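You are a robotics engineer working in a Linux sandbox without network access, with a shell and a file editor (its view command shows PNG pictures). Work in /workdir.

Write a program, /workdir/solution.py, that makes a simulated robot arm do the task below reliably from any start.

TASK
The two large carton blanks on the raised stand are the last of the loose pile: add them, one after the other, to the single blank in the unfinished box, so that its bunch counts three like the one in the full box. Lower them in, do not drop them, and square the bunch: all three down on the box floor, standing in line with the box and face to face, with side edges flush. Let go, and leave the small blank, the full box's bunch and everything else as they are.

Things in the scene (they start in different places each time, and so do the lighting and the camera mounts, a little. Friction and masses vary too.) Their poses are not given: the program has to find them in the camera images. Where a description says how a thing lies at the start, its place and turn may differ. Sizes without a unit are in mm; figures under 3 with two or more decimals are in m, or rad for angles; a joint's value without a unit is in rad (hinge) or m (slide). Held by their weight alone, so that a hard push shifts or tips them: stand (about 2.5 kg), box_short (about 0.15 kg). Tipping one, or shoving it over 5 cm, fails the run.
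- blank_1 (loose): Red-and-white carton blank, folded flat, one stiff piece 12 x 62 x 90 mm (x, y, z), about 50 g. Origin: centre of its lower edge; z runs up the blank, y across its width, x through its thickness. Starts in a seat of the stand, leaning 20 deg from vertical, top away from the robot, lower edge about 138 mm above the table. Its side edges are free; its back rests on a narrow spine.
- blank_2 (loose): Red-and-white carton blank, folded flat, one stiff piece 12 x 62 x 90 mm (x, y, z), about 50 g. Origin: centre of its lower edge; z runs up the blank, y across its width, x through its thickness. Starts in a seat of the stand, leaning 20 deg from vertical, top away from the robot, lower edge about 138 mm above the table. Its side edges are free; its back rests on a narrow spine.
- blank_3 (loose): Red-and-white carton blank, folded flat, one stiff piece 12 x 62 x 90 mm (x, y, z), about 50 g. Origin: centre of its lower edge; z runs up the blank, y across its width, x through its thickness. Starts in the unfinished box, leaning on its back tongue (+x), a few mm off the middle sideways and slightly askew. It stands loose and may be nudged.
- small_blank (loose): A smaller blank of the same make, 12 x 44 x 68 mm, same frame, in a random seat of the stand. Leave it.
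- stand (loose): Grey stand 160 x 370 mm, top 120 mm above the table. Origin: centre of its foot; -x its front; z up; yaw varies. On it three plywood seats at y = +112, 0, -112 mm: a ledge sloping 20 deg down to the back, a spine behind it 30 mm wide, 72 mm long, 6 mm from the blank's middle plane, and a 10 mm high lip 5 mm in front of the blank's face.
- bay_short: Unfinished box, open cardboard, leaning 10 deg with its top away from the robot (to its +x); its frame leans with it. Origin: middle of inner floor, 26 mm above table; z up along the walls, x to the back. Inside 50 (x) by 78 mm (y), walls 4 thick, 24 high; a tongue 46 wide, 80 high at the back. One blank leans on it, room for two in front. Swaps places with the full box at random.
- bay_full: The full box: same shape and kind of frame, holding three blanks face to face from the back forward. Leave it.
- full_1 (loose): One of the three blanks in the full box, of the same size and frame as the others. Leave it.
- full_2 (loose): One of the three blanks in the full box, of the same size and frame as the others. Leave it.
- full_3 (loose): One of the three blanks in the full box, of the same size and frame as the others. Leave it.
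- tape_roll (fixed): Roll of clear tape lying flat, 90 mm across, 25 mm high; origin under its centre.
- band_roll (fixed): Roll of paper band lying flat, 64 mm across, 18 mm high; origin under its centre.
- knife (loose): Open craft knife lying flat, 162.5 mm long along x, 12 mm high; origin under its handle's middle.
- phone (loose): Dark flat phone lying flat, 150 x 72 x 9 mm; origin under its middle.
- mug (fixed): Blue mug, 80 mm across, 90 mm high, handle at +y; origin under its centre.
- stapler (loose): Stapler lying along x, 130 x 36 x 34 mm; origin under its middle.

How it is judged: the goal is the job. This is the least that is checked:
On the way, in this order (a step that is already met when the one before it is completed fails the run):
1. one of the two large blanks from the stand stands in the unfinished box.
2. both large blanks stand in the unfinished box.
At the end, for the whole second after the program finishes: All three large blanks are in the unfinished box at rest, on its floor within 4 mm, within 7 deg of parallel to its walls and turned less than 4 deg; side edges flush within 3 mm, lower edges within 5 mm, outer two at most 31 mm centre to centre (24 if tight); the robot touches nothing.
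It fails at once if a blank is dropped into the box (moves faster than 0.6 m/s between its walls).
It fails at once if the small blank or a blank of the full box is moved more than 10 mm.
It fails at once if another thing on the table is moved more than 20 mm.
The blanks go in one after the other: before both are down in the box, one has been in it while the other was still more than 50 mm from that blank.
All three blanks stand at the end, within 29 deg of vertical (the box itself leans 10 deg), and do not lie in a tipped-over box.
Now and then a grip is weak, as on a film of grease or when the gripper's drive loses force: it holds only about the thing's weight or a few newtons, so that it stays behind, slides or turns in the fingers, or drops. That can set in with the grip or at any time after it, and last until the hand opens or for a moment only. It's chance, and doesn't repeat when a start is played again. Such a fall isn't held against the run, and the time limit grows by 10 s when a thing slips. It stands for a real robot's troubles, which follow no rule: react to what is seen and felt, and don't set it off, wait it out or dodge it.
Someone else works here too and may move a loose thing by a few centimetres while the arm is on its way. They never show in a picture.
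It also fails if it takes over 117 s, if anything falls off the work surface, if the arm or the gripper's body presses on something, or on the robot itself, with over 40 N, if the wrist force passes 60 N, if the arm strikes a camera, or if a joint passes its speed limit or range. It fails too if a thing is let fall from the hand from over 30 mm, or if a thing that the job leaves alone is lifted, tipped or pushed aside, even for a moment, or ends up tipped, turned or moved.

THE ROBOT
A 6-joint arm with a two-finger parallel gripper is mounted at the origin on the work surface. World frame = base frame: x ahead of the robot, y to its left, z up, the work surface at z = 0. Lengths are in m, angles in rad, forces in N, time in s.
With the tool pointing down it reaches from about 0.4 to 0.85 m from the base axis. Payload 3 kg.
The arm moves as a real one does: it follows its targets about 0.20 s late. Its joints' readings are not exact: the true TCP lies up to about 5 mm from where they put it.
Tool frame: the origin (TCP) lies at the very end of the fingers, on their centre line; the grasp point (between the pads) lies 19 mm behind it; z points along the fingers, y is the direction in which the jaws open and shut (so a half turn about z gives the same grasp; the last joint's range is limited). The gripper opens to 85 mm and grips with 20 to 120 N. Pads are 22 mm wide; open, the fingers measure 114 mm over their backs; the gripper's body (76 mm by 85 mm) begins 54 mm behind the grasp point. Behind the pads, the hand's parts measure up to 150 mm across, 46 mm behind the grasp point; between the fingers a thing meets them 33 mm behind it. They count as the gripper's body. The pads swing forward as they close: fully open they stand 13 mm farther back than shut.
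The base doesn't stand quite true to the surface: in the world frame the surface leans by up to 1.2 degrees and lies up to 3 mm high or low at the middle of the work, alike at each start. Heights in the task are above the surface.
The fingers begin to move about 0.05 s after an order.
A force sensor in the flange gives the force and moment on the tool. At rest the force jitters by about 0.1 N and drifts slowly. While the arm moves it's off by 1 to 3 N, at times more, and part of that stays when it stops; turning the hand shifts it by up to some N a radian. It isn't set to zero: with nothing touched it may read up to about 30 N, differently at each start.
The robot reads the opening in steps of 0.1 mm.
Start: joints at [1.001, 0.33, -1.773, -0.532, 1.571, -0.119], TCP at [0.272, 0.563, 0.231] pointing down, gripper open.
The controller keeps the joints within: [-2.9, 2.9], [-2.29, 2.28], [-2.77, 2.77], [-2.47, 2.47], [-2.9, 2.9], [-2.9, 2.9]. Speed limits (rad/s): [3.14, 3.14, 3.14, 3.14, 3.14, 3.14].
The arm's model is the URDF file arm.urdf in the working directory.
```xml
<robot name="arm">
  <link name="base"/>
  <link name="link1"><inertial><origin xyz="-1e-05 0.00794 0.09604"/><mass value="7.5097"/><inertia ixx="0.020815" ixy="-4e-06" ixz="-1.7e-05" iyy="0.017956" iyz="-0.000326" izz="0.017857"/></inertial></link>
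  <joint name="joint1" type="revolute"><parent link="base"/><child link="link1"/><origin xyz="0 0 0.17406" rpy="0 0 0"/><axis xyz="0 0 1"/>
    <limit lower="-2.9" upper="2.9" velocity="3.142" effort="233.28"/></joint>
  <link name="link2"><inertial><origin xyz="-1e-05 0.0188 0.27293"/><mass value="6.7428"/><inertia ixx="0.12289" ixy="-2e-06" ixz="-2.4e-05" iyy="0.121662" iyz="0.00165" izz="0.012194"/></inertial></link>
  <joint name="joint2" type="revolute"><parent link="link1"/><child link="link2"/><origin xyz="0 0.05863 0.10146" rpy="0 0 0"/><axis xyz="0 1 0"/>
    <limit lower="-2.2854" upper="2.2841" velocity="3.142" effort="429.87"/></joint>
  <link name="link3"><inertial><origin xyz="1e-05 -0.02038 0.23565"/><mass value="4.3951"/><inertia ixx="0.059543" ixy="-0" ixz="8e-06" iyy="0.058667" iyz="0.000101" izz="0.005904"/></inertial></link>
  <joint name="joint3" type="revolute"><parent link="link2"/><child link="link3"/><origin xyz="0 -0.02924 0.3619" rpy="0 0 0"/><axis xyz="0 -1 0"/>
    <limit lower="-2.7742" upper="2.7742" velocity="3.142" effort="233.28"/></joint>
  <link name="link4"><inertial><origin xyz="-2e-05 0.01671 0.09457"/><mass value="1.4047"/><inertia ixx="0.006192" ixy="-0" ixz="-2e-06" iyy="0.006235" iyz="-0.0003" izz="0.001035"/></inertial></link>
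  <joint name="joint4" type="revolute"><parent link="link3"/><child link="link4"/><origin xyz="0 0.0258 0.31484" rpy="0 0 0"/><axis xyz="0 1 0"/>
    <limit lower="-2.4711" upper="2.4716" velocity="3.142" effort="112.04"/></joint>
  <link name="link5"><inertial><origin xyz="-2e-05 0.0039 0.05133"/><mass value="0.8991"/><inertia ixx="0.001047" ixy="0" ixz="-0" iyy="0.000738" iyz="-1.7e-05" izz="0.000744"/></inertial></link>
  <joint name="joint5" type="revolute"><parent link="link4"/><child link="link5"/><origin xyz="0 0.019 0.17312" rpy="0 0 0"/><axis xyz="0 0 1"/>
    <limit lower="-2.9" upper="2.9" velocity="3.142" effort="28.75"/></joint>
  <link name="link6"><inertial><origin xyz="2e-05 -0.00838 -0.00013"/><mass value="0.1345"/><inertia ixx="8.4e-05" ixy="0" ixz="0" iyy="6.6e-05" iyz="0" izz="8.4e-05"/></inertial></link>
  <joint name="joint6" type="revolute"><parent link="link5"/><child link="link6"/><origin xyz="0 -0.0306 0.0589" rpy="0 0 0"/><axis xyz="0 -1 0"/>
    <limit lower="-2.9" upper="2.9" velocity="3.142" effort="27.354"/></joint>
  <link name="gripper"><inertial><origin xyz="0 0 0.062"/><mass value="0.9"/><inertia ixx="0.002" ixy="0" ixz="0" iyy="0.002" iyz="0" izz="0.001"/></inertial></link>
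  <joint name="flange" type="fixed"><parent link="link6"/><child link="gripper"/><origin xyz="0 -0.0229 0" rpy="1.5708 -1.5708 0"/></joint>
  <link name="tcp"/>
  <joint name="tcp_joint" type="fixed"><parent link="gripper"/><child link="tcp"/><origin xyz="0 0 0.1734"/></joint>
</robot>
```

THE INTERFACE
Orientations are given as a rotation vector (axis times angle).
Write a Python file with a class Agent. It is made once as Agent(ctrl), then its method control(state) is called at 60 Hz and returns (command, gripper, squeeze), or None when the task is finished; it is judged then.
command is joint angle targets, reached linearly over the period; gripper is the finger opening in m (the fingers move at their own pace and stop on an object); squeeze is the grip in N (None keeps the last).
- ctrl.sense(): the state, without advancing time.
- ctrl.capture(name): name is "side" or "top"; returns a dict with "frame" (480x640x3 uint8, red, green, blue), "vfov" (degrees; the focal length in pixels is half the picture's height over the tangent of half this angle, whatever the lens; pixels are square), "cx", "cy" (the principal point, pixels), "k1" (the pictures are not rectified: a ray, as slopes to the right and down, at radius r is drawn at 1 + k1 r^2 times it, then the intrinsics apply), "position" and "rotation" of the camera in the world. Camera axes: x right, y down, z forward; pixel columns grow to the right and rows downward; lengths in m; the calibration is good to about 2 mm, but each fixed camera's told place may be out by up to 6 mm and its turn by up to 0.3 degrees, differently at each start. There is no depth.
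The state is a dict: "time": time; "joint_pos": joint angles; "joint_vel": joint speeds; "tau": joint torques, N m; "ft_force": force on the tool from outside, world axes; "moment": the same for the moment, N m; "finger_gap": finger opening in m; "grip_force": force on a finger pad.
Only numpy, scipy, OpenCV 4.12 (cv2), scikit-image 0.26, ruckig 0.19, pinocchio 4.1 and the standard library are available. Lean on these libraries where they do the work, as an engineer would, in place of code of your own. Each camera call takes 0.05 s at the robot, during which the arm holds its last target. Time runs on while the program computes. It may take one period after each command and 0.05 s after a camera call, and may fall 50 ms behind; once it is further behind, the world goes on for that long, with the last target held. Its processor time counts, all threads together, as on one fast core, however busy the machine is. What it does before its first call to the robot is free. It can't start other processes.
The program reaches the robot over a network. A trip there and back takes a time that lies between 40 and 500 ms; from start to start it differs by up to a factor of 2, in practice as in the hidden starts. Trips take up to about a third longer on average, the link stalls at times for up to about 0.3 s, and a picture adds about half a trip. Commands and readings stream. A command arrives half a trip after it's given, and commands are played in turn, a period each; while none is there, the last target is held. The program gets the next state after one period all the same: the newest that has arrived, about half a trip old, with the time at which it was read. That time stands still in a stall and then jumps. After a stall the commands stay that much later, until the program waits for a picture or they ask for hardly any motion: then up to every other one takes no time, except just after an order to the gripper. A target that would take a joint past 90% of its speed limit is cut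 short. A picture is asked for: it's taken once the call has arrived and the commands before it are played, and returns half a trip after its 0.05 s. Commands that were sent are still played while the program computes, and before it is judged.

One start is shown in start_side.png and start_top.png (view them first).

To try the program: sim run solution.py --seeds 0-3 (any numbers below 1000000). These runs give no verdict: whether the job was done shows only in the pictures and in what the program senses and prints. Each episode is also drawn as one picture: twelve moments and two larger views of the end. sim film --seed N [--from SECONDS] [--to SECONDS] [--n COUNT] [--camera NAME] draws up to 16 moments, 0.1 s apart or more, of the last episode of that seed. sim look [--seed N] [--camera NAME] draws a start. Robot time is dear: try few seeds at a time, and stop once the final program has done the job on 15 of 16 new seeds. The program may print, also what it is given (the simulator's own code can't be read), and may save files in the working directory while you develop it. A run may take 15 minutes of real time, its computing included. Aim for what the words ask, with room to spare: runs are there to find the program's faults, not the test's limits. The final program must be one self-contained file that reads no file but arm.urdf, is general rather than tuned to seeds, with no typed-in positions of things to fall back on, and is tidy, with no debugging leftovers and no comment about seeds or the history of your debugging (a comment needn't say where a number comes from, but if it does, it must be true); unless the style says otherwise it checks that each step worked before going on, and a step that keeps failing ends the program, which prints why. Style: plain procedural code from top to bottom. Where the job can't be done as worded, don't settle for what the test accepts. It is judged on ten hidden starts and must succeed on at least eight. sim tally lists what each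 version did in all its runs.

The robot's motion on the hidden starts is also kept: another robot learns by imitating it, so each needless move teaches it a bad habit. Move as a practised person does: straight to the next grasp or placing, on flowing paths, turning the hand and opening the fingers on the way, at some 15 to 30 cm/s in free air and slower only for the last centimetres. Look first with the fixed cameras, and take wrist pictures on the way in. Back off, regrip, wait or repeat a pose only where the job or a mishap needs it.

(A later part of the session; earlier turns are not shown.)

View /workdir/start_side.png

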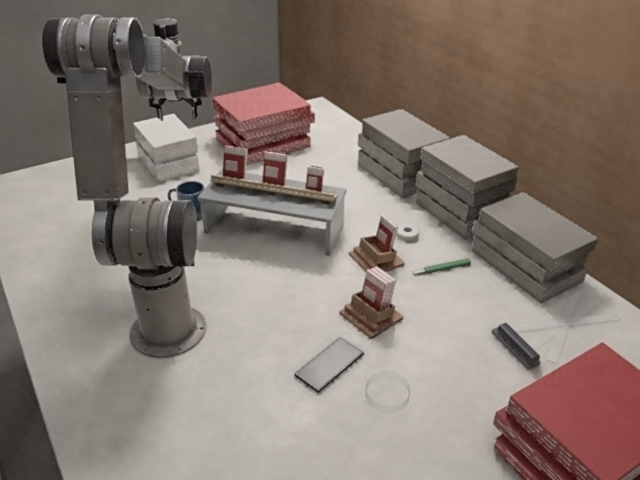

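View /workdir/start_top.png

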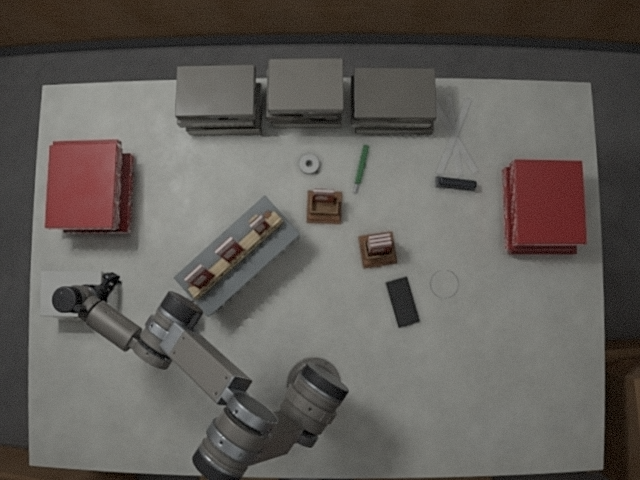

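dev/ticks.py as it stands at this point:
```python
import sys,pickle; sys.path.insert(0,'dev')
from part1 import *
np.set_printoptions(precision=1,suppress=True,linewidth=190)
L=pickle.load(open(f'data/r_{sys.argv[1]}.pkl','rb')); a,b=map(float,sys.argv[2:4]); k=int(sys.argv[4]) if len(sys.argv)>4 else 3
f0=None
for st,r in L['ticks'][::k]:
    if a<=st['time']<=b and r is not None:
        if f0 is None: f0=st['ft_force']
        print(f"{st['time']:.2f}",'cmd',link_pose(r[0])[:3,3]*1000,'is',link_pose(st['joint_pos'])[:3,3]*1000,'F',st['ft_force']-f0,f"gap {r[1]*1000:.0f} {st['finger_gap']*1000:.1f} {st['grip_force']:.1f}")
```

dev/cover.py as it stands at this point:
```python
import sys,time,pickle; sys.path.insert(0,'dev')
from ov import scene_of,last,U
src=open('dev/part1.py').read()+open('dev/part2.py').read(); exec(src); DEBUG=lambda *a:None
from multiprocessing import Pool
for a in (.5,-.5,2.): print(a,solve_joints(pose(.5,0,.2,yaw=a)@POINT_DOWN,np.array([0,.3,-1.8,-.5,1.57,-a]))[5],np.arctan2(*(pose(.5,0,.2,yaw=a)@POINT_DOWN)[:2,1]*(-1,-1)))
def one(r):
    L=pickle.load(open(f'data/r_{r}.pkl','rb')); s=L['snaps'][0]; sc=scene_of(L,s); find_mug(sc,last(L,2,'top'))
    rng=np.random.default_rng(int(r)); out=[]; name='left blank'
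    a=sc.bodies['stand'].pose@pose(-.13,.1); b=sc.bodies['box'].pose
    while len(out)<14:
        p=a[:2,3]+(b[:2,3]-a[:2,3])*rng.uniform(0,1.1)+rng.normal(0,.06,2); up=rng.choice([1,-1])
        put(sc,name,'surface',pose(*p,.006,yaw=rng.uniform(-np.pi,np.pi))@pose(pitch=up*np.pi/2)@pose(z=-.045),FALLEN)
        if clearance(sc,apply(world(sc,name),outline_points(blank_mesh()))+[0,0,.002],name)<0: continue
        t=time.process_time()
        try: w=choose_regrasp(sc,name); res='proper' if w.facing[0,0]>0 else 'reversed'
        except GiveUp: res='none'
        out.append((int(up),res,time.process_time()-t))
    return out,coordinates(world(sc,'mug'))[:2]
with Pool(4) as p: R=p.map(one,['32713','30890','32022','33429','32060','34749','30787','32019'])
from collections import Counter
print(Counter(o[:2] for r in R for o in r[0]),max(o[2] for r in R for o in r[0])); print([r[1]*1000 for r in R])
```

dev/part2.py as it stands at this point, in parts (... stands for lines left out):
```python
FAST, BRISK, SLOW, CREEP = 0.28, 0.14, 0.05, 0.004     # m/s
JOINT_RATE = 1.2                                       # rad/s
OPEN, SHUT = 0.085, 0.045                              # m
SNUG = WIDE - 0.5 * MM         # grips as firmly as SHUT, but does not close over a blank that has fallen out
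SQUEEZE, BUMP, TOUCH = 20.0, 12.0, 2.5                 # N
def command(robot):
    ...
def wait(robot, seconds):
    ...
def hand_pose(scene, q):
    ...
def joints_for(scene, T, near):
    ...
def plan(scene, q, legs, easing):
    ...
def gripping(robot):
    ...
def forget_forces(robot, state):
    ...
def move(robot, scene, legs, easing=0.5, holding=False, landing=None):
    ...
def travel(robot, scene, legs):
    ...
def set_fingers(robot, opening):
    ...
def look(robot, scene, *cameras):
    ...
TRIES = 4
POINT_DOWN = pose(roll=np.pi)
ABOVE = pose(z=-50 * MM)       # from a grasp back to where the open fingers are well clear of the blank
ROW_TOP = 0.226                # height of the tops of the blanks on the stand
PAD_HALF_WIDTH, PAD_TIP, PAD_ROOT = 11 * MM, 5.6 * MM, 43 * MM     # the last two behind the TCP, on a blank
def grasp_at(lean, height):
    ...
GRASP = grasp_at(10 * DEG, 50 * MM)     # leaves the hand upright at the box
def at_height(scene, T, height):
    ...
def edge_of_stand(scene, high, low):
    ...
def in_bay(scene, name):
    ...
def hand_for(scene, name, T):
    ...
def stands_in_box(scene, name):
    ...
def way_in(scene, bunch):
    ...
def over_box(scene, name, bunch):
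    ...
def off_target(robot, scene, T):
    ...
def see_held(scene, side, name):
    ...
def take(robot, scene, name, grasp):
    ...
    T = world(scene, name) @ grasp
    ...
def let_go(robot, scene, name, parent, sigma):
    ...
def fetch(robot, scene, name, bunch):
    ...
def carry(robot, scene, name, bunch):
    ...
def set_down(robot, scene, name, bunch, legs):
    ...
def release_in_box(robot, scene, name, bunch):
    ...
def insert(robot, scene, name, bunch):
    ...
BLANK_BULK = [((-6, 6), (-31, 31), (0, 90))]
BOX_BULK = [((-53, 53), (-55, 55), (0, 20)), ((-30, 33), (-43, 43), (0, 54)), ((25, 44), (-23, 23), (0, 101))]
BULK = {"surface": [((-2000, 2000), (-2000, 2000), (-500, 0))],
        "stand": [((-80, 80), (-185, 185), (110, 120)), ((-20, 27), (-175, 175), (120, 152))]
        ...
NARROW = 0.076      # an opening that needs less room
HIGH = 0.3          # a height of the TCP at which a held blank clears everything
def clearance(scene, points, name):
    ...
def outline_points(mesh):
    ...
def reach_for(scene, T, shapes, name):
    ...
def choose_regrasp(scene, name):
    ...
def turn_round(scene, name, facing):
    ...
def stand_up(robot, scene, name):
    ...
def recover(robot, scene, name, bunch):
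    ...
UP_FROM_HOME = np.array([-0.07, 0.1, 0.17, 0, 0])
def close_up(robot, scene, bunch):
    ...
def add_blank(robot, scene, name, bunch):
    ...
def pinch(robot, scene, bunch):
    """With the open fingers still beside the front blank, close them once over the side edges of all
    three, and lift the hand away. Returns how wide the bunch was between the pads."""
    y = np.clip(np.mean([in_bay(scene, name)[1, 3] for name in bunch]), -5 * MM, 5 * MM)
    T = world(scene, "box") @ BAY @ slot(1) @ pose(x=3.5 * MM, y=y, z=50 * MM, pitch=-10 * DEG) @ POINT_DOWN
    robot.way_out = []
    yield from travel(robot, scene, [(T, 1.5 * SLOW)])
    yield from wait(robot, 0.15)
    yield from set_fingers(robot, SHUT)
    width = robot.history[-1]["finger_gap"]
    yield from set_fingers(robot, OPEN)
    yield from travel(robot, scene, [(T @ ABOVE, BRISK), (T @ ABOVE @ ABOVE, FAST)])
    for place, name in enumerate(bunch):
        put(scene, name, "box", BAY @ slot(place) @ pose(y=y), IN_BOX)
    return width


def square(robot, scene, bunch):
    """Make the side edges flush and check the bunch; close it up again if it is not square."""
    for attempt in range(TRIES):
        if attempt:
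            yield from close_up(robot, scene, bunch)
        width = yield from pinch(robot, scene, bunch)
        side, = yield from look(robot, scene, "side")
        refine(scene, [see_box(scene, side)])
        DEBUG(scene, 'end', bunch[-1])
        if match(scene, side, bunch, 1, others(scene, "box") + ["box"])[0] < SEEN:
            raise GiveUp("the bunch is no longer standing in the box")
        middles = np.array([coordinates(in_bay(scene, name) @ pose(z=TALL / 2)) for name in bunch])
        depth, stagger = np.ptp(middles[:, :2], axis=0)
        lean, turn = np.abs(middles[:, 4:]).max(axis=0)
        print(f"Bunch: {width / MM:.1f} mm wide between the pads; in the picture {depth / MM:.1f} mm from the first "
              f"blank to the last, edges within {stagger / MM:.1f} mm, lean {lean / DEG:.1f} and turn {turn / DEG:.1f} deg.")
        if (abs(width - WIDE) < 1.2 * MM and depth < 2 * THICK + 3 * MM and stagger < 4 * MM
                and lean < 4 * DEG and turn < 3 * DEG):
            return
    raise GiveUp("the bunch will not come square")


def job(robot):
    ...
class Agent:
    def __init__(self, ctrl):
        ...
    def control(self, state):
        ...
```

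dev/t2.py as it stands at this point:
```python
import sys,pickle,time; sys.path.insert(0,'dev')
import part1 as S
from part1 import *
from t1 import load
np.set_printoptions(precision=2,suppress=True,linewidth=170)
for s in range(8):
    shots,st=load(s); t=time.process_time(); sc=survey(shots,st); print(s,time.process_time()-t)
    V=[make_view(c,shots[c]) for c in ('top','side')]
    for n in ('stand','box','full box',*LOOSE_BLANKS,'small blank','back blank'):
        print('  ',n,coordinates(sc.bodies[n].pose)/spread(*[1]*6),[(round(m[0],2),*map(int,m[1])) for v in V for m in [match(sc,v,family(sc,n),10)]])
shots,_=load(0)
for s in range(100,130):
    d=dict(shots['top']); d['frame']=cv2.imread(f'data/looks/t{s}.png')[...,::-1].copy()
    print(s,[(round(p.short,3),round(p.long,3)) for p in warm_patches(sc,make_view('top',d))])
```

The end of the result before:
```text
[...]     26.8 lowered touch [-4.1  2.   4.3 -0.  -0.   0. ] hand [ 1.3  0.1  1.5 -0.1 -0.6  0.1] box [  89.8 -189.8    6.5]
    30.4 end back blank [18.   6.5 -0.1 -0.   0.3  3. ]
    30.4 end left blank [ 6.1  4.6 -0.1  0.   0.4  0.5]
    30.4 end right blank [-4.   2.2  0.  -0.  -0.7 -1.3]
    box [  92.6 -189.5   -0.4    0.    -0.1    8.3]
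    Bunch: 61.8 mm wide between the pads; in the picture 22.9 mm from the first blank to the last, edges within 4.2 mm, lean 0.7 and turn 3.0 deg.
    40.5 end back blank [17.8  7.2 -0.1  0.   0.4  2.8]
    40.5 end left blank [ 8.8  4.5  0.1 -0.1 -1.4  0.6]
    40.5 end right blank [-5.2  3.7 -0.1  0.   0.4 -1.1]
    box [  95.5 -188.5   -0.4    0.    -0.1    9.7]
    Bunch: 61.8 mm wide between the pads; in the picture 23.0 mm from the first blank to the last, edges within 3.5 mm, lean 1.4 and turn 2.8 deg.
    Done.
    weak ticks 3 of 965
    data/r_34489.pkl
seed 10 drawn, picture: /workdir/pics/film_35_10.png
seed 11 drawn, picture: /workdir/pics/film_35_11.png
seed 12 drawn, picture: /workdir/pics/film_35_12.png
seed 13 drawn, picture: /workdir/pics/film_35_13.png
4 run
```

```bash
cd /workdir; cat dev/ov.py dev/ends.py; OPENBLAS_NUM_THREADS=1 python dev/ov.py 34489 end
```

View /workdir/pics/film_35_13.png

View /tmp/ov.png

```text
import sys,pickle,copy; sys.path.insert(0,'dev')
from part1 import *
np.set_printoptions(precision=1,suppress=True,linewidth=190)
U=spread(*[1]*6)
def scene_of(L,snap):
    tag,name,k,B,q,cov=snap
    sc=SimpleNamespace(bodies={},cov=cov.copy(),q=q); gap=L['shots'][k-1][2]['finger_gap']
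    M={**LINK_MESHES,'tcp':hand_mesh(gap),'box':box_mesh(),'full box':box_mesh(3),'stand':stand_mesh(),'small blank':blank_mesh(44,68)}
    for i,(n,(p,T)) in enumerate(B.items()):
        sc.bodies[n]=SimpleNamespace(parent=p,pose=T.copy(),slots=slice(6*i,6*i+6),mesh=M.get(n,blank_mesh() if 'blank' in n else []))
    return sc
def last(L,k,cam):
    return next(make_view(n,d) for n,d,_ in L['shots'][:k][::-1] if n==cam)
def tile(sc,v,centre,r=40,k=6,edges=True):
    c=np.clip(project(sc,v,centre).round().astype(int),r,np.array(v.size)-r); roi=np.r_[c-r,c+r]
    rgb=cv2.transform(v.image[roi[1]:roi[3],roi[0]:roi[2]],inv(TO_OPPONENT))
    im=np.clip(cv2.resize(rgb,None,fx=k,fy=k,interpolation=cv2.INTER_CUBIC)[...,::-1]*150/np.percentile(rgb,70),0,255).astype(np.uint8)
    if not edges: return im
    d=render(sc,v,sc.bodies,roi,k); ids={}; n=np.array([ids.setdefault(f if f[0]!='box' else i,len(ids)) for i,f in enumerate(d.faces)])[d.number]
    e=(n!=np.roll(n,1,0))|(n!=np.roll(n,1,1)); o=im.copy(); o[e]=o[e]*.4+np.array([0,255,0])*.6
    return np.vstack([im,o])
def save(T,path='/tmp/ov.png',per=4):
    while len(T)%per: T.append(T[0]*0)
    cv2.imwrite(path,np.vstack([np.hstack(T[i:i+per]) for i in range(0,len(T),per)]))
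if __name__=='__main__':
    L=pickle.load(open(f'data/r_{sys.argv[1]}.pkl','rb')); T=[]
    for s in L['snaps']:
        if s[0] in sys.argv[2].split(','):
            sc=scene_of(L,s); c=apply(world(sc,s[1]),[0,0,.07 if s[0]=='fetch' else .04])
            if s[0]=='held': c=(c+apply(world(sc,'box'),[0,0,.06]))/2
            T.append(tile(sc,last(L,s[2],'side'),c,48,5))
    save(T)
import sys; sys.path.insert(0,'dev')
from ov import *
T=[]
for r in sys.argv[1:]:
    L=pickle.load(open(f'data/r_{r}.pkl','rb')); s=L['snaps'][-1]; sc=scene_of(L,s)
    T.append(tile(sc,last(L,99,'side'),apply(world(sc,'box'),[0,0,.06]),32,7))
save(T)
```

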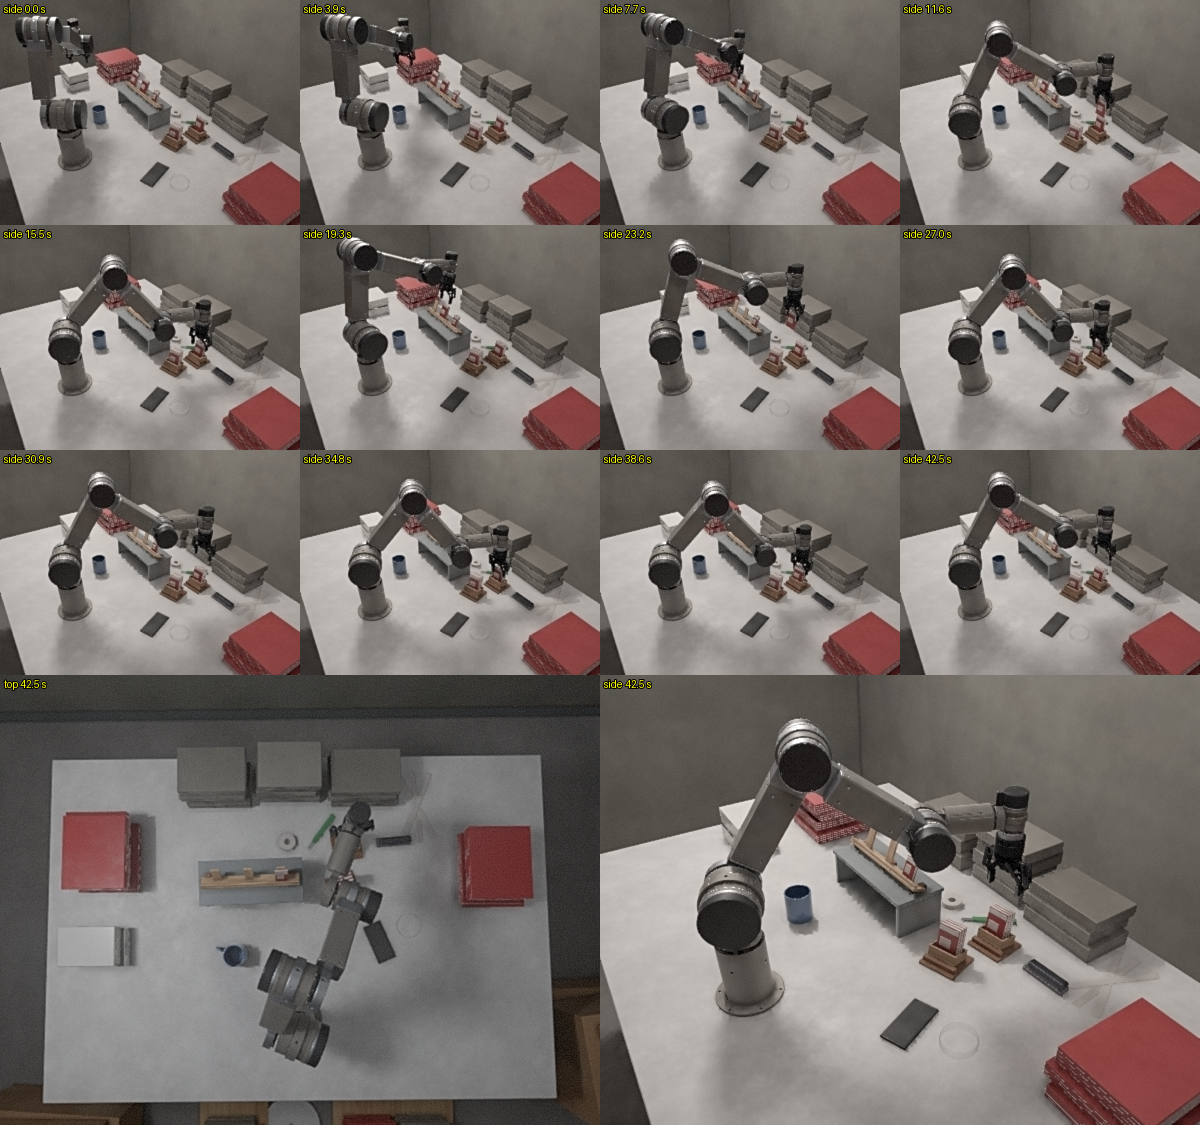

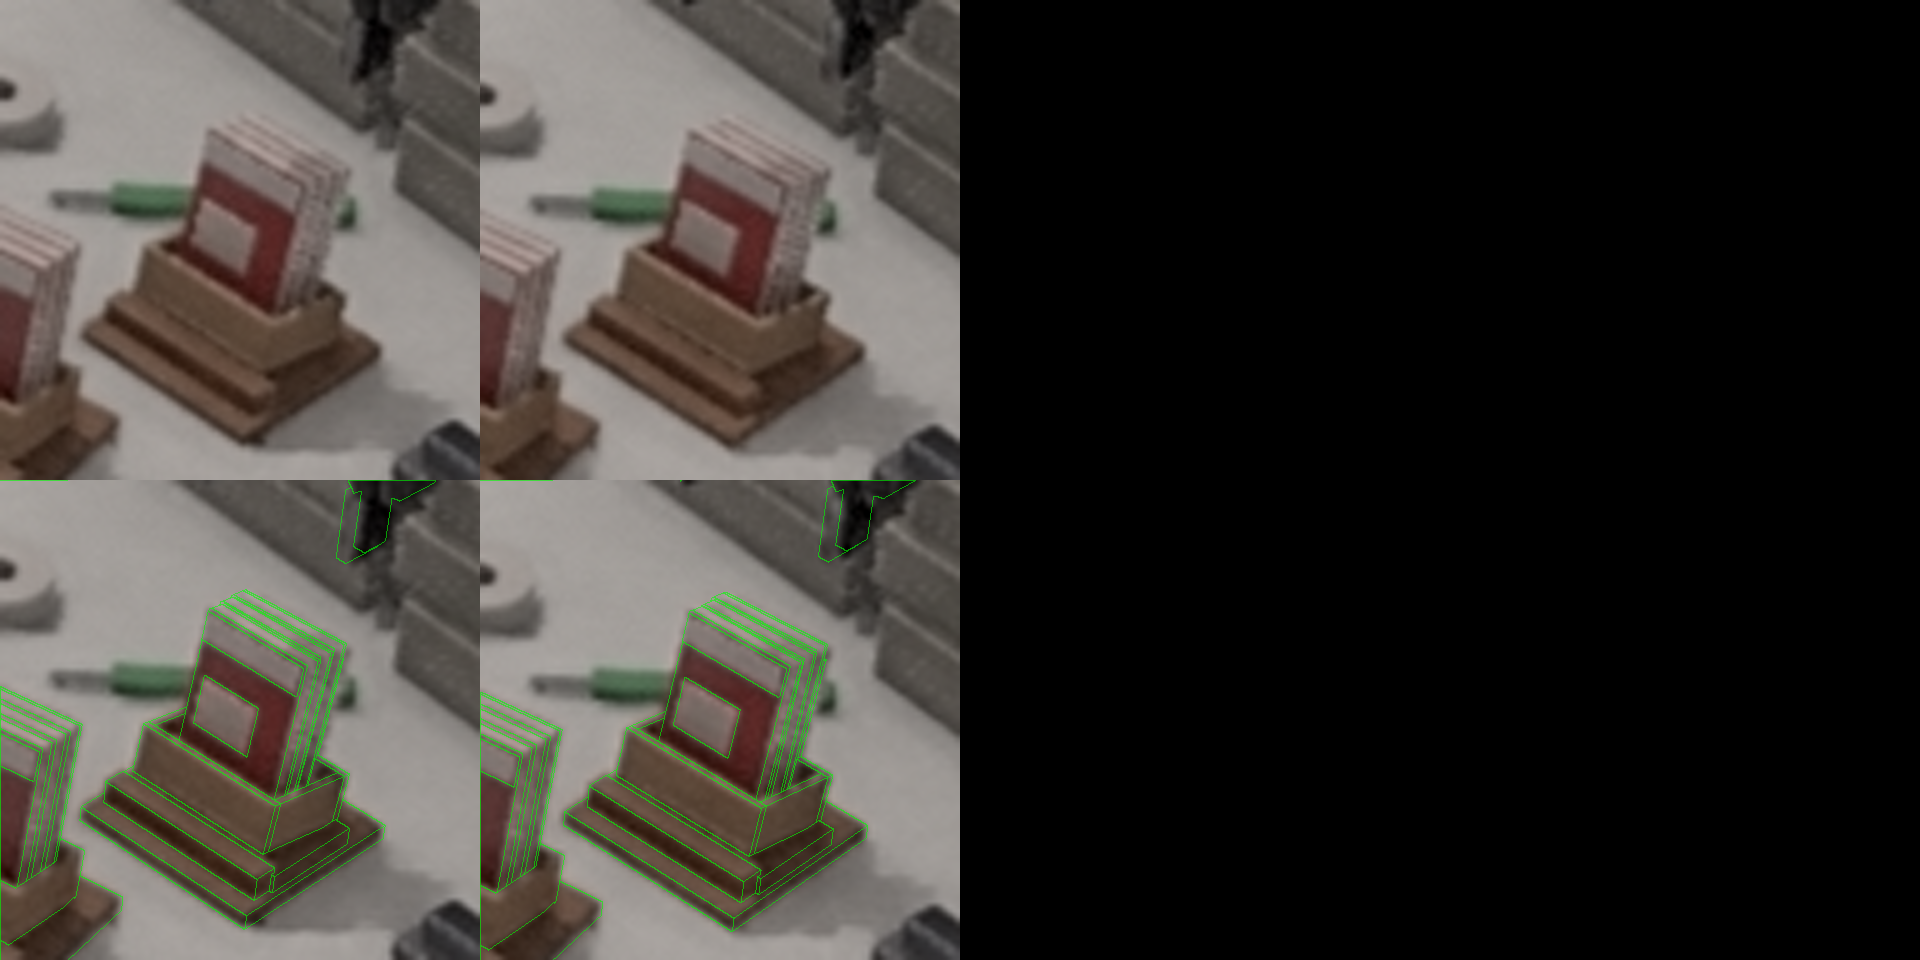

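```bash
cd /workdir; cat > dev/e2.py <<'E'
import sys; sys.path.insert(0,'dev')
from ov import *
T=[]
for r in sys.argv[1:]:
    L=pickle.load(open(f'data/r_{r}.pkl','rb'))
    for s in L['snaps']:
        if s[0]=='end':
            sc=scene_of(L,s); T.append(tile(sc,last(L,s[2],'side'),apply(world(sc,'box'),[0,0,.08]),22,10))
save(T)
E
OPENBLAS_NUM_THREADS=1 python dev/e2.py 34673 31683 32821;  python dev/ticks.py 34673 29.3 33 4
```

View /tmp/ov.png

```text
29.32 cmd [ 488.5 -251.6   73.7] is [ 489.1 -251.2   76.1] F [0. 0. 0.] gap 62 61.6 22.0
29.38 cmd [ 488.4 -251.6   73.4] is [ 489.1 -251.2   75.8] F [0.3 0.1 0.2] gap 62 61.6 22.0
29.45 cmd [ 488.4 -251.6   73.2] is [ 489.  -251.2   75.5] F [ 0.1  0.1 -0.1] gap 62 61.6 22.0
29.50 cmd [ 488.3 -251.6   72.9] is [ 489.  -251.1   75.4] F [ 0.5  0.1 -0.2] gap 62 61.6 22.0
29.58 cmd [ 488.3 -251.6   72.8] is [ 489.2 -251.2   75.3] F [-0.3  0.8  4.2] gap 85 61.6 22.4
29.64 cmd [ 488.3 -251.6   72.8] is [ 489.3 -251.3   75.3] F [-0.8  1.5  7. ] gap 85 61.6 22.6
29.72 cmd [ 488.3 -251.6   72.8] is [ 489.4 -251.4   75.2] F [-1.4  1.5  9.9] gap 85 61.6 22.8
29.77 cmd [ 488.3 -251.6   72.8] is [ 489.5 -251.5   75.2] F [-1.7  1.7 11.9] gap 85 61.6 23.0
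29.85 cmd [ 488.3 -251.6   72.8] is [ 489.7 -251.6   75.2] F [-1.9  2.1 14.3] gap 85 61.6 23.2
29.92 cmd [ 488.3 -251.6   72.8] is [ 489.8 -251.7   75.1] F [-2.6  2.6 16.7] gap 85 61.6 23.3
29.96 cmd [ 488.3 -251.6   72.8] is [ 489.9 -251.7   75.1] F [-3.   2.8 18.5] gap 85 61.6 23.4
30.03 cmd [ 488.3 -251.6   72.8] is [ 489.6 -251.5   74.4] F [0.6 0.4 1.2] gap 85 65.1 0.0
30.12 cmd [ 488.3 -251.6   72.8] is [ 488.9 -251.1   73.3] F [ 0.9  0.4 -0. ] gap 85 76.6 0.0
30.17 cmd [ 488.3 -251.6   72.8] is [ 488.8 -251.    73.1] F [1.  0.1 0. ] gap 85 82.9 0.0
30.24 cmd [ 488.6 -251.6   72.8] is [ 488.7 -251.    72.9] F [ 1.8  0.5 -0.2] gap 85 85.0 0.0
30.31 cmd [ 489.7 -251.4   72.7] is [ 488.5 -251.4   72.9] F [1.6 0.3 0.6] gap 85 85.0 0.0
30.38 cmd [ 492.  -251.    72.5] is [ 488.4 -251.6   72.9] F [1.2 0.5 0.3] gap 85 85.0 0.0
30.43 cmd [ 495.5 -250.4   72.1] is [ 488.4 -251.7   72.9] F [0.8 0.5 0.2] gap 85 85.0 0.0
30.52 cmd [ 499.9 -249.6   71.7] is [ 488.3 -251.7   72.9] F [1.1 0.8 0.6] gap 85 85.0 0.0
30.57 cmd [ 504.  -248.9   71.2] is [ 488.3 -251.7   72.9] F [0.7 0.3 0.6] gap 85 85.0 0.0
30.64 cmd [ 507.1 -248.4   70.9] is [ 488.3 -251.7   72.9] F [1.  0.4 0.5] gap 85 85.0 0.0
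30.72 cmd [ 508.8 -248.    70.7] is [ 488.3 -251.7   72.9] F [1.  0.9 0.7] gap 85 85.0 0.0
30.77 cmd [ 509.5 -247.9   70.6] is [ 488.2 -251.7   72.7] F [0.9 0.5 0.5] gap 85 85.0 0.0
30.84 cmd [ 509.6 -247.9   70.6] is [ 487.9 -251.5   71.6] F [1.3 0.8 1. ] gap 85 85.0 0.0
30.92 cmd [ 509.6 -247.9   70.6] is [ 487.8 -251.4   70. ] F [-0.1  1.4 -0.5] gap 85 85.0 0.0
30.98 cmd [ 509.6 -247.9   70.6] is [ 490.5 -252.7   70.2] F [0.9 0.6 0.6] gap 85 85.0 0.0
31.05 cmd [ 509.6 -247.9   70.6] is [ 494.7 -252.8   70.6] F [-0.4  0.6 -0.3] gap 45 85.0 0.0
31.11 cmd [ 509.6 -247.9   70.6] is [ 498.4 -252.5   70.9] F [ 1.1  0.2 -0.7] gap 45 85.0 0.0
31.17 cmd [ 509.6 -247.9   70.6] is [ 502.  -251.5   71. ] F [ 1.3  0.7 -0.5] gap 45 85.0 0.0
31.25 cmd [ 509.6 -247.9   70.6] is [ 505.7 -250.3   71.2] F [ 0.3  0.4 -0.8] gap 45 85.0 0.0
31.31 cmd [ 509.6 -247.9   70.6] is [ 507.4 -249.7   71.3] F [ 0.6  0.5 -0.6] gap 45 85.0 0.0
31.37 cmd [ 509.6 -247.9   70.6] is [ 508.5 -249.2   71.3] F [ 1.2  1.2 -0.1] gap 45 85.0 0.0
31.43 cmd [ 509.6 -247.9   70.6] is [ 508.9 -248.7   70.9] F [ 0.9  0.2 -0.4] gap 45 77.2 0.0
31.51 cmd [ 509.6 -247.9   70.6] is [ 509.3 -248.4   70.8] F [ 0.4 -0.2 -0.9] gap 45 67.0 0.0
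31.57 cmd [ 509.6 -247.9   70.6] is [ 509.6 -248.3   71. ] F [-1.1  0.   0.4] gap 45 61.8 21.9
31.64 cmd [ 509.6 -247.9   70.6] is [ 509.6 -248.2   71. ] F [-0.4 -0.2  0.1] gap 85 61.8 22.0
31.72 cmd [ 509.6 -247.9   70.6] is [ 509.6 -248.2   71. ] F [-0.6 -0.2 -0.1] gap 85 61.8 22.0
31.78 cmd [ 509.6 -247.9   70.6] is [ 509.7 -248.2   70.9] F [-0.4  0.1  3. ] gap 85 61.8 22.2
31.85 cmd [ 509.6 -247.9   70.6] is [ 509.7 -248.2   70.9] F [-0.8  0.3  3.6] gap 85 61.8 22.3
31.89 cmd [ 509.6 -247.9   70.6] is [ 509.7 -248.2   70.9] F [-0.9  0.3  3.4] gap 85 61.8 22.3
31.98 cmd [ 509.6 -247.9   70.6] is [ 509.7 -248.    70.8] F [ 0.8  0.1 -0.7] gap 85 64.2 0.0
32.04 cmd [ 509.6 -247.9   70.6] is [ 509.8 -247.8   70.8] F [ 1.   0.6 -1.2] gap 85 72.3 0.0
32.12 cmd [ 509.6 -247.9   70.6] is [ 509.8 -247.7   70.8] F [ 1.   0.4 -0.5] gap 85 82.2 0.0
32.18 cmd [ 509.6 -247.9   70.8] is [ 509.8 -247.7   70.8] F [ 0.8  0.1 -0.7] gap 85 84.9 0.0
32.25 cmd [ 509.7 -247.9   72. ] is [ 509.8 -247.7   70.8] F [ 1.   0.2 -1.1] gap 85 85.0 0.0
32.31 cmd [ 509.7 -248.    75.1] is [ 509.8 -247.7   70.8] F [ 0.9  0.2 -0.7] gap 85 85.0 0.0
32.38 cmd [ 509.8 -248.    80.7] is [ 509.8 -247.7   70.8] F [ 0.7  0.2 -0.8] gap 85 85.0 0.0
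32.44 cmd [ 509.9 -248.1   88.4] is [ 509.8 -247.7   70.8] F [ 0.7  0.1 -0.5] gap 85 85.0 0.0
32.52 cmd [ 509.9 -248.2   97.5] is [ 509.7 -247.6   70.3] F [ 1.1 -0.2 -0.5] gap 85 85.0 0.0
32.58 cmd [ 510.  -248.3  107.5] is [ 509.7 -247.6   70.2] F [ 0.8  0.2 -0.4] gap 85 85.0 0.0
32.64 cmd [ 510.2 -248.5  119.1] is [ 509.6 -247.6   70.1] F [1.  0.3 0.6] gap 85 85.0 0.0
32.68 cmd [ 510.3 -248.7  132.8] is [ 509.1 -247.3   69.6] F [0.5 0.3 0.4] gap 85 85.0 0.0
32.68 cmd [ 510.3 -248.8  147. ] is [ 509.1 -247.3   69.6] F [0.5 0.3 0.4] gap 85 85.0 0.0
32.85 cmd [ 510.2 -248.7  159. ] is [ 508.7 -247.    75.4] F [ 1.  -0.2 -1.5] gap 85 85.0 0.0
32.90 cmd [ 510.  -248.6  166.6] is [ 509.1 -247.3   80.7] F [ 1.3  0.2 -0.7] gap 85 85.0 0.0
32.97 cmd [ 509.9 -248.6  169.9] is [ 509.5 -247.5   88.1] F [ 0.8 -0.7 -0.3] gap 85 85.0 0.0
```

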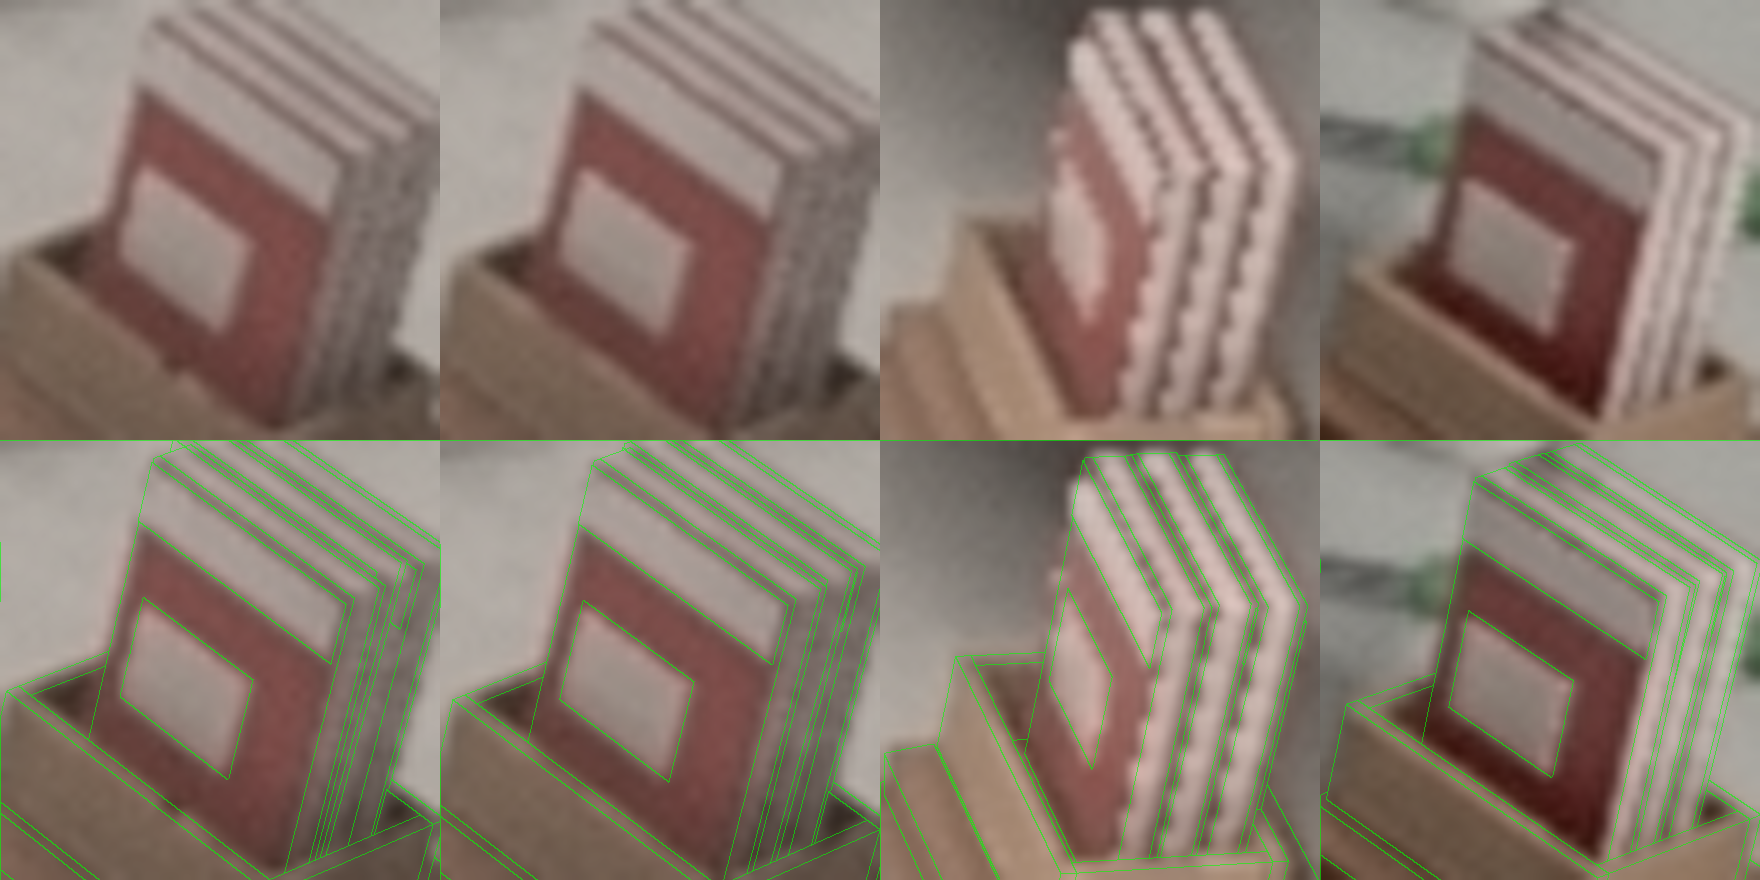

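```bash
cd /workdir; python - <<'E'
s=open('dev/part2.py').read()
s=s.replace('''        put(scene, name, "box", BAY @ slot(place) @ pose(y=y), IN_BOX)
    return width
''','''        put(scene, name, "box", BAY @ slot(place) @ pose(y=y), IN_BOX)
    for name in bunch[1:]:
        constrain(scene, name, bunch[0], np.eye(4), spread(np.inf, 0.7, np.inf, np.inf, np.inf, 0.5))
    return width
''')
a=s.index('        depth, stagger = '); b=s.index('    raise GiveUp("the bunch will not come square")')
s=s[:a]+'''        depth, (lean, turn) = np.ptp(middles[:, 0]), np.abs(middles[:, 4:]).max(axis=0)
        print(f"Bunch: {width / MM:.1f} mm wide between the pads; in the picture {depth / MM:.1f} mm from the first "
              f"blank to the last, lean {lean / DEG:.1f} deg, turn {turn / DEG:.1f} deg.")
        if abs(width - WIDE) < 1.2 * MM and depth < 2 * THICK + 3 * MM and lean < 4 * DEG and turn < 3 * DEG:
            return
'''+s[b:]
s=s.replace('''"""Make the side edges flush and check the bunch; close it up again if it is not square."""''','''"""Make the side edges flush and check the bunch; close it up again if it is not square. The pads
    tell whether the edges are flush, which is too fine for the camera; the picture tells the rest."""''')
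open('dev/part2.py','w').write(s)
E
cat > dev/endfit.py <<'E'
import sys,glob; sys.path.insert(0,'dev')
from ov import *
exec(open('dev/part2.py').read())
for f in sorted(glob.glob('data/r_*.pkl')):
    L=pickle.load(open(f,'rb'))
    for s in L['snaps']:
        if s[0]=='end' and 'tcp' in s[3]:
            sc=scene_of(L,s); bunch=['back blank',*LOOSE_BLANKS]; side=last(L,s[2],'side')
            y=np.mean([in_bay(sc,n)[1,3] for n in bunch])
            for p,n in enumerate(bunch): put(sc,n,'box',BAY@slot(p)@pose(y=y),IN_BOX)
            for n in bunch[1:]: constrain(sc,n,bunch[0],np.eye(4),spread(np.inf, 0.7, np.inf, np.inf, np.inf, 0.5))
            refine(sc,[see_box(sc,side)])
            m=np.array([coordinates(in_bay(sc,n)@pose(z=TALL/2)) for n in bunch])/U
            print(f,'x',m[:,0],'y',m[:,1],'lean',m[:,4],'turn',m[:,5])
E
OPENBLAS_NUM_THREADS=1 python dev/endfit.py
```

```bash
cd /workdir; cat dev/part1.py dev/part2.py dev/shim.py dev/inject.py > try.py; sim run try.py --seeds 4,6,8,9
```

```text
data/r_30787.pkl x [18.9  7.2 -3. ] y [2.  2.  1.7] lean [ 0.2  1.2 -1.9] turn [-0.2  0.  -0.3]
data/r_30890.pkl x [18.2  7.6 -4.2] y [-4.5 -5.  -5.2] lean [ 0.7 -0.1 -0.1] turn [0.2 0.4 0.3]
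data/r_31146.pkl x [18.9  7.6 -4.4] y [ 0.  -0.1 -0.9] lean [-0.2  0.   0.4] turn [0.  0.  0.2]
data/r_31683.pkl x [18.9  6.8 -4.4] y [1.9 2.2 2.2] lean [ 0.3  0.3 -0.6] turn [-0.4 -0.4 -0.5]
data/r_32019.pkl x [18.7  7.  -4.5] y [-0.3 -0.8 -0.4] lean [ 0.2  0.4 -0.1] turn [0.1 0.2 0.4]
data/r_32022.pkl x [18.4  7.  -4.1] y [2.5 2.  2.1] lean [ 0.5  0.7 -0.8] turn [-0.3 -0.1 -0.7]
data/r_32060.pkl x [19.2  7.7 -3.8] y [1.4 1.2 1.3] lean [ 0.3  0.5 -0. ] turn [-0.4 -0.2 -0.6]
data/r_32821.pkl x [18.5  5.9 -4.9] y [1.9 2.3 1.6] lean [-0.1  1.1 -1.1] turn [-0.7 -0.8 -0.4]
data/r_33429.pkl x [19.8  7.2 -3.9] y [1.5 1.2 1.4] lean [-0.4  0.  -1.9] turn [-0.   0.2 -0.3]
data/r_34489.pkl x [18.2  6.3 -4.2] y [3.2 3.2 2.6] lean [-0.   0.9 -0.7] turn [ 0.1 -0.1 -0.4]
data/r_34489.pkl x [18.3  6.4 -4.2] y [4.8 4.7 4. ] lean [ 0.1  1.3 -0.3] turn [ 0.2  0.1 -0.3]
data/r_34673.pkl x [19.1  6.4 -3.9] y [2.1 2.2 1. ] lean [-0.2  1.3 -0.7] turn [ 0.2  0.1 -0.1]
data/r_34673.pkl x [19.3  6.8 -3.9] y [3.7 4.  3. ] lean [-0.   1.1 -0.3] turn [-0.2 -0.3 -0.3]
data/r_34749.pkl x [18.2  6.7 -4.6] y [1.2 1.2 0.7] lean [ 0.3  0.6 -0.5] turn [-0.7 -0.7 -0.8]
```

```text
seed 4: ran (36.75 s, 4.7 s of it while the program computed)
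  peaks (forces smoothed over 0.04 s; joint_speed as a share of its limit): {'wrist_N': 17.28, 'joint_speed': 0.34}
  printed:
    4.5 fetch 0.90 [-0.4  0.5 47.8  0.   0.3 -0. ] stand [-51.1 285.1   4.3] box [-55.8   8.5   2.4]
    10.8 held 0.96 slip [-2.   0.  -1.   0.   1.  -0.5] bay [ -6.8   4.6 110.5  -0.    1.1  -1.1]
    12.8 lowered slip [ 1.3  1.3 40.8 -0.3  0.1 -0.1] hand [ 1.2  0.1 -0.6  0.1  0.7 -0.5] box [-56.    8.4   2.8]
    13.1 held 0.93 slip [  2.7   0.  -22.1   0.    0.3  -0.1] bay [-0.8 -0.4 13.1 -0.   0.7 -0.3]
    The left blank has slipped in the fingers.
    17.9 lowered arrived [ 7.8  3.  -6.   0.   0.   0. ] hand [  2.    0.1 -22.9   0.1   1.   -0.7] box [-53.2   8.3   2.9]
    18.2 held 0.9 slip [ 6.  -0.   5.1 -0.  -5.9  0.1] bay [12.5  4.3  2.  -0.1 -5.8 -0.4]
    The left blank has slipped in the fingers.
    21.6 fetch 0.97 [-0.3 -0.2 50.2 -0.  -0.1  0.3] stand [-50.3 285.    4.3] box [-50.7   9.4   3.3]
    26.5 held 0.93 slip [ 1.2  0.   0.2  0.  -0.2 -0.1] bay [-15.7   5.1 111.5   0.   -0.   -0.4]
    30.8 lowered touch [-4.   2.4 -0.3  0.  -0.  -0. ] hand [-1.  -0.   0.1  0.  -0.1 -0.1] box [-51.2   8.2   3.4]
    34.6 end back blank [18.5  1.4  0.2 -0.   0.1  0. ]
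    34.6 end left blank [ 7.5  1.3 -0.   0.   0.1  0. ]
    34.6 end right blank [-4.4  0.5 -0.2  0.   0.1  0.2]
    box [-50.8   8.2   0.3  -0.   -0.    3.5]
    Bunch: 61.8 mm wide between the pads; in the picture 22.9 mm from the first blank to the last, lean 0.1 deg, turn 0.2 deg.
    Done.
    weak ticks 3 of 933
    data/r_31146.pkl
seed 6: ran (20.7 s, 5.39 s of it while the program computed)
  peaks (forces smoothed over 0.04 s; joint_speed as a share of its limit): {'wrist_N': 12.79, 'joint_speed': 0.21}
  printed:
    5.1 fetch 0.98 [ 0.3  1.  48.3  0.2  0.3  0.6] stand [ 10.9 218.8  16.6] box [  42.1 -355.7    0.7]
    The left blank is not in the hand: looking for it.
    15.7 fallen [[0.96, 0.97], [0.95, 0.56], [0.96, 0.07], [0.42, 0.57]] [ 611.7  -19.8    6.3 -177.8   -0.6   99.7]
    Stopped: the left blank lies where I cannot pick it up.
    weak ticks 3 of 142
    data/r_34749.pkl
seed 8: ran (64.76 s, 7.58 s of it while the program computed)
  peaks (forces smoothed over 0.04 s; joint_speed as a share of its limit): {'wrist_N': 15.82, 'joint_speed': 0.38}
  printed:
    4.7 fetch 0.98 [ 0.8 -1.8 51.1  0.   0.1  0.3] stand [-103.   199.5    7.9] box [ -37.8 -335.1    9. ]
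    11.0 held 0.98 slip [-0.2  0.1 -0.8  0.  -0.4 -0.3] bay [ -5.7  -3.  109.6  -0.1  -0.2  -0.1]
    15.4 lowered touch [ 8.  -2.7 -0.3 -0.  -0.  -0. ] hand [ 0.7  0.  -0.7  0.  -0.3 -0.3] box [ -37.6 -334.1    8.8]
    18.6 fetch 0.98 [-1.1 -0.9 51.7 -0.  -0.3  0.2] stand [-102.8  200.3    7.9] box [ -37.7 -334.     8.8]
    The right blank is not in the hand: looking for it.
    27.5 fallen [[0.96, 0.98], [0.94, 0.44], [0.95, -0.41], [0.46, 0.64]] [ 612.1   63.8    5.1 -179.1   -0.6   68.5]
    regrasp [  3.   0.  62. 180.  30.   0.] 0.0 [ 0.3  0.8 -0.6  1.   0.8  2.5] [ 0.2  0.6 -0.8  1.   1.6  0. ]
    seated bump [-2.3 -0.2 13.6  0.   0.1 -0. ]
    47.2 fetch 0.97 [ 1.  -2.4 50.2 -0.5 -0.2  0.7] stand [-101.7  200.6    7.8] box [ -37.  -334.7    9.5]
    52.8 held 0.98 slip [ 0.1  0.1 -0.3  0.  -0.4 -0.2] bay [-18.2  -1.  109.8  -0.1  -0.4  -0.1]
    53.8 lowered slip [-18.2  -1.7 109.9  -0.1  -0.4  -0.1] hand [ 0.3  0.1 -0.2  0.  -0.4 -0.2] box [ -37.  -334.9    9.3]
    54.1 held 0.97 slip [-0.2  0.1 -0.7  0.   0.4 -0.3] bay [-18.9  -2.8 107.8   0.1   0.1  -0.3]
    59.0 lowered touch [-4.1 -3.2 -2.7 -0.  -0.  -0. ] hand [ 0.3  0.1 -0.8  0.  -0.  -0.5] box [ -36.7 -335.     9.2]
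    62.8 end back blank [18.8 -2.6  0.1 -0.   0.1 -0.2]
    62.8 end left blank [ 6.6 -2.5 -0.   0.   0.6 -0.3]
    62.8 end right blank [-4.1 -3.  -0.1 -0.  -0.2 -0.4]
    box [ -34.7 -334.7   -0.3   -0.1    0.    10. ]
    Bunch: 61.8 mm wide between the pads; in the picture 23.1 mm from the first blank to the last, lean 0.6 deg, turn 0.4 deg.
    Done.
    weak ticks 222 of 1527
    data/r_34019.pkl
seed 9: ran (17.15 s, 5.25 s of it while the program computed)
  peaks (forces smoothed over 0.04 s; joint_speed as a share of its limit): {'wrist_N': 7.17, 'joint_speed': 0.2}
  printed:
    4.5 fetch 0.94 [-1.4  2.6 47.1 -0.3 -0.1  0.3] stand [ 26.  313.1  36.3] box [40.5 -5.8 -9. ]
    The left blank is not in the hand: looking for it.
    12.4 fallen [[0.98, 0.97], [0.95, -0.21], [0.69, 0.03], [0.2, 0.32]] [ 419.2  -26.3    6.8    0.6   -1.5 -168. ]
    Stopped: the left blank lies where I cannot pick it up.
    weak ticks 41 of 91
    data/r_32019.pkl
seed 4 drawn, picture: /workdir/pics/film_39_4.png
seed 6 drawn, picture: /workdir/pics/film_39_6.png
seed 8 drawn, picture: /workdir/pics/film_39_8.png
seed 9 drawn, picture: /workdir/pics/film_39_9.png
4 run
```

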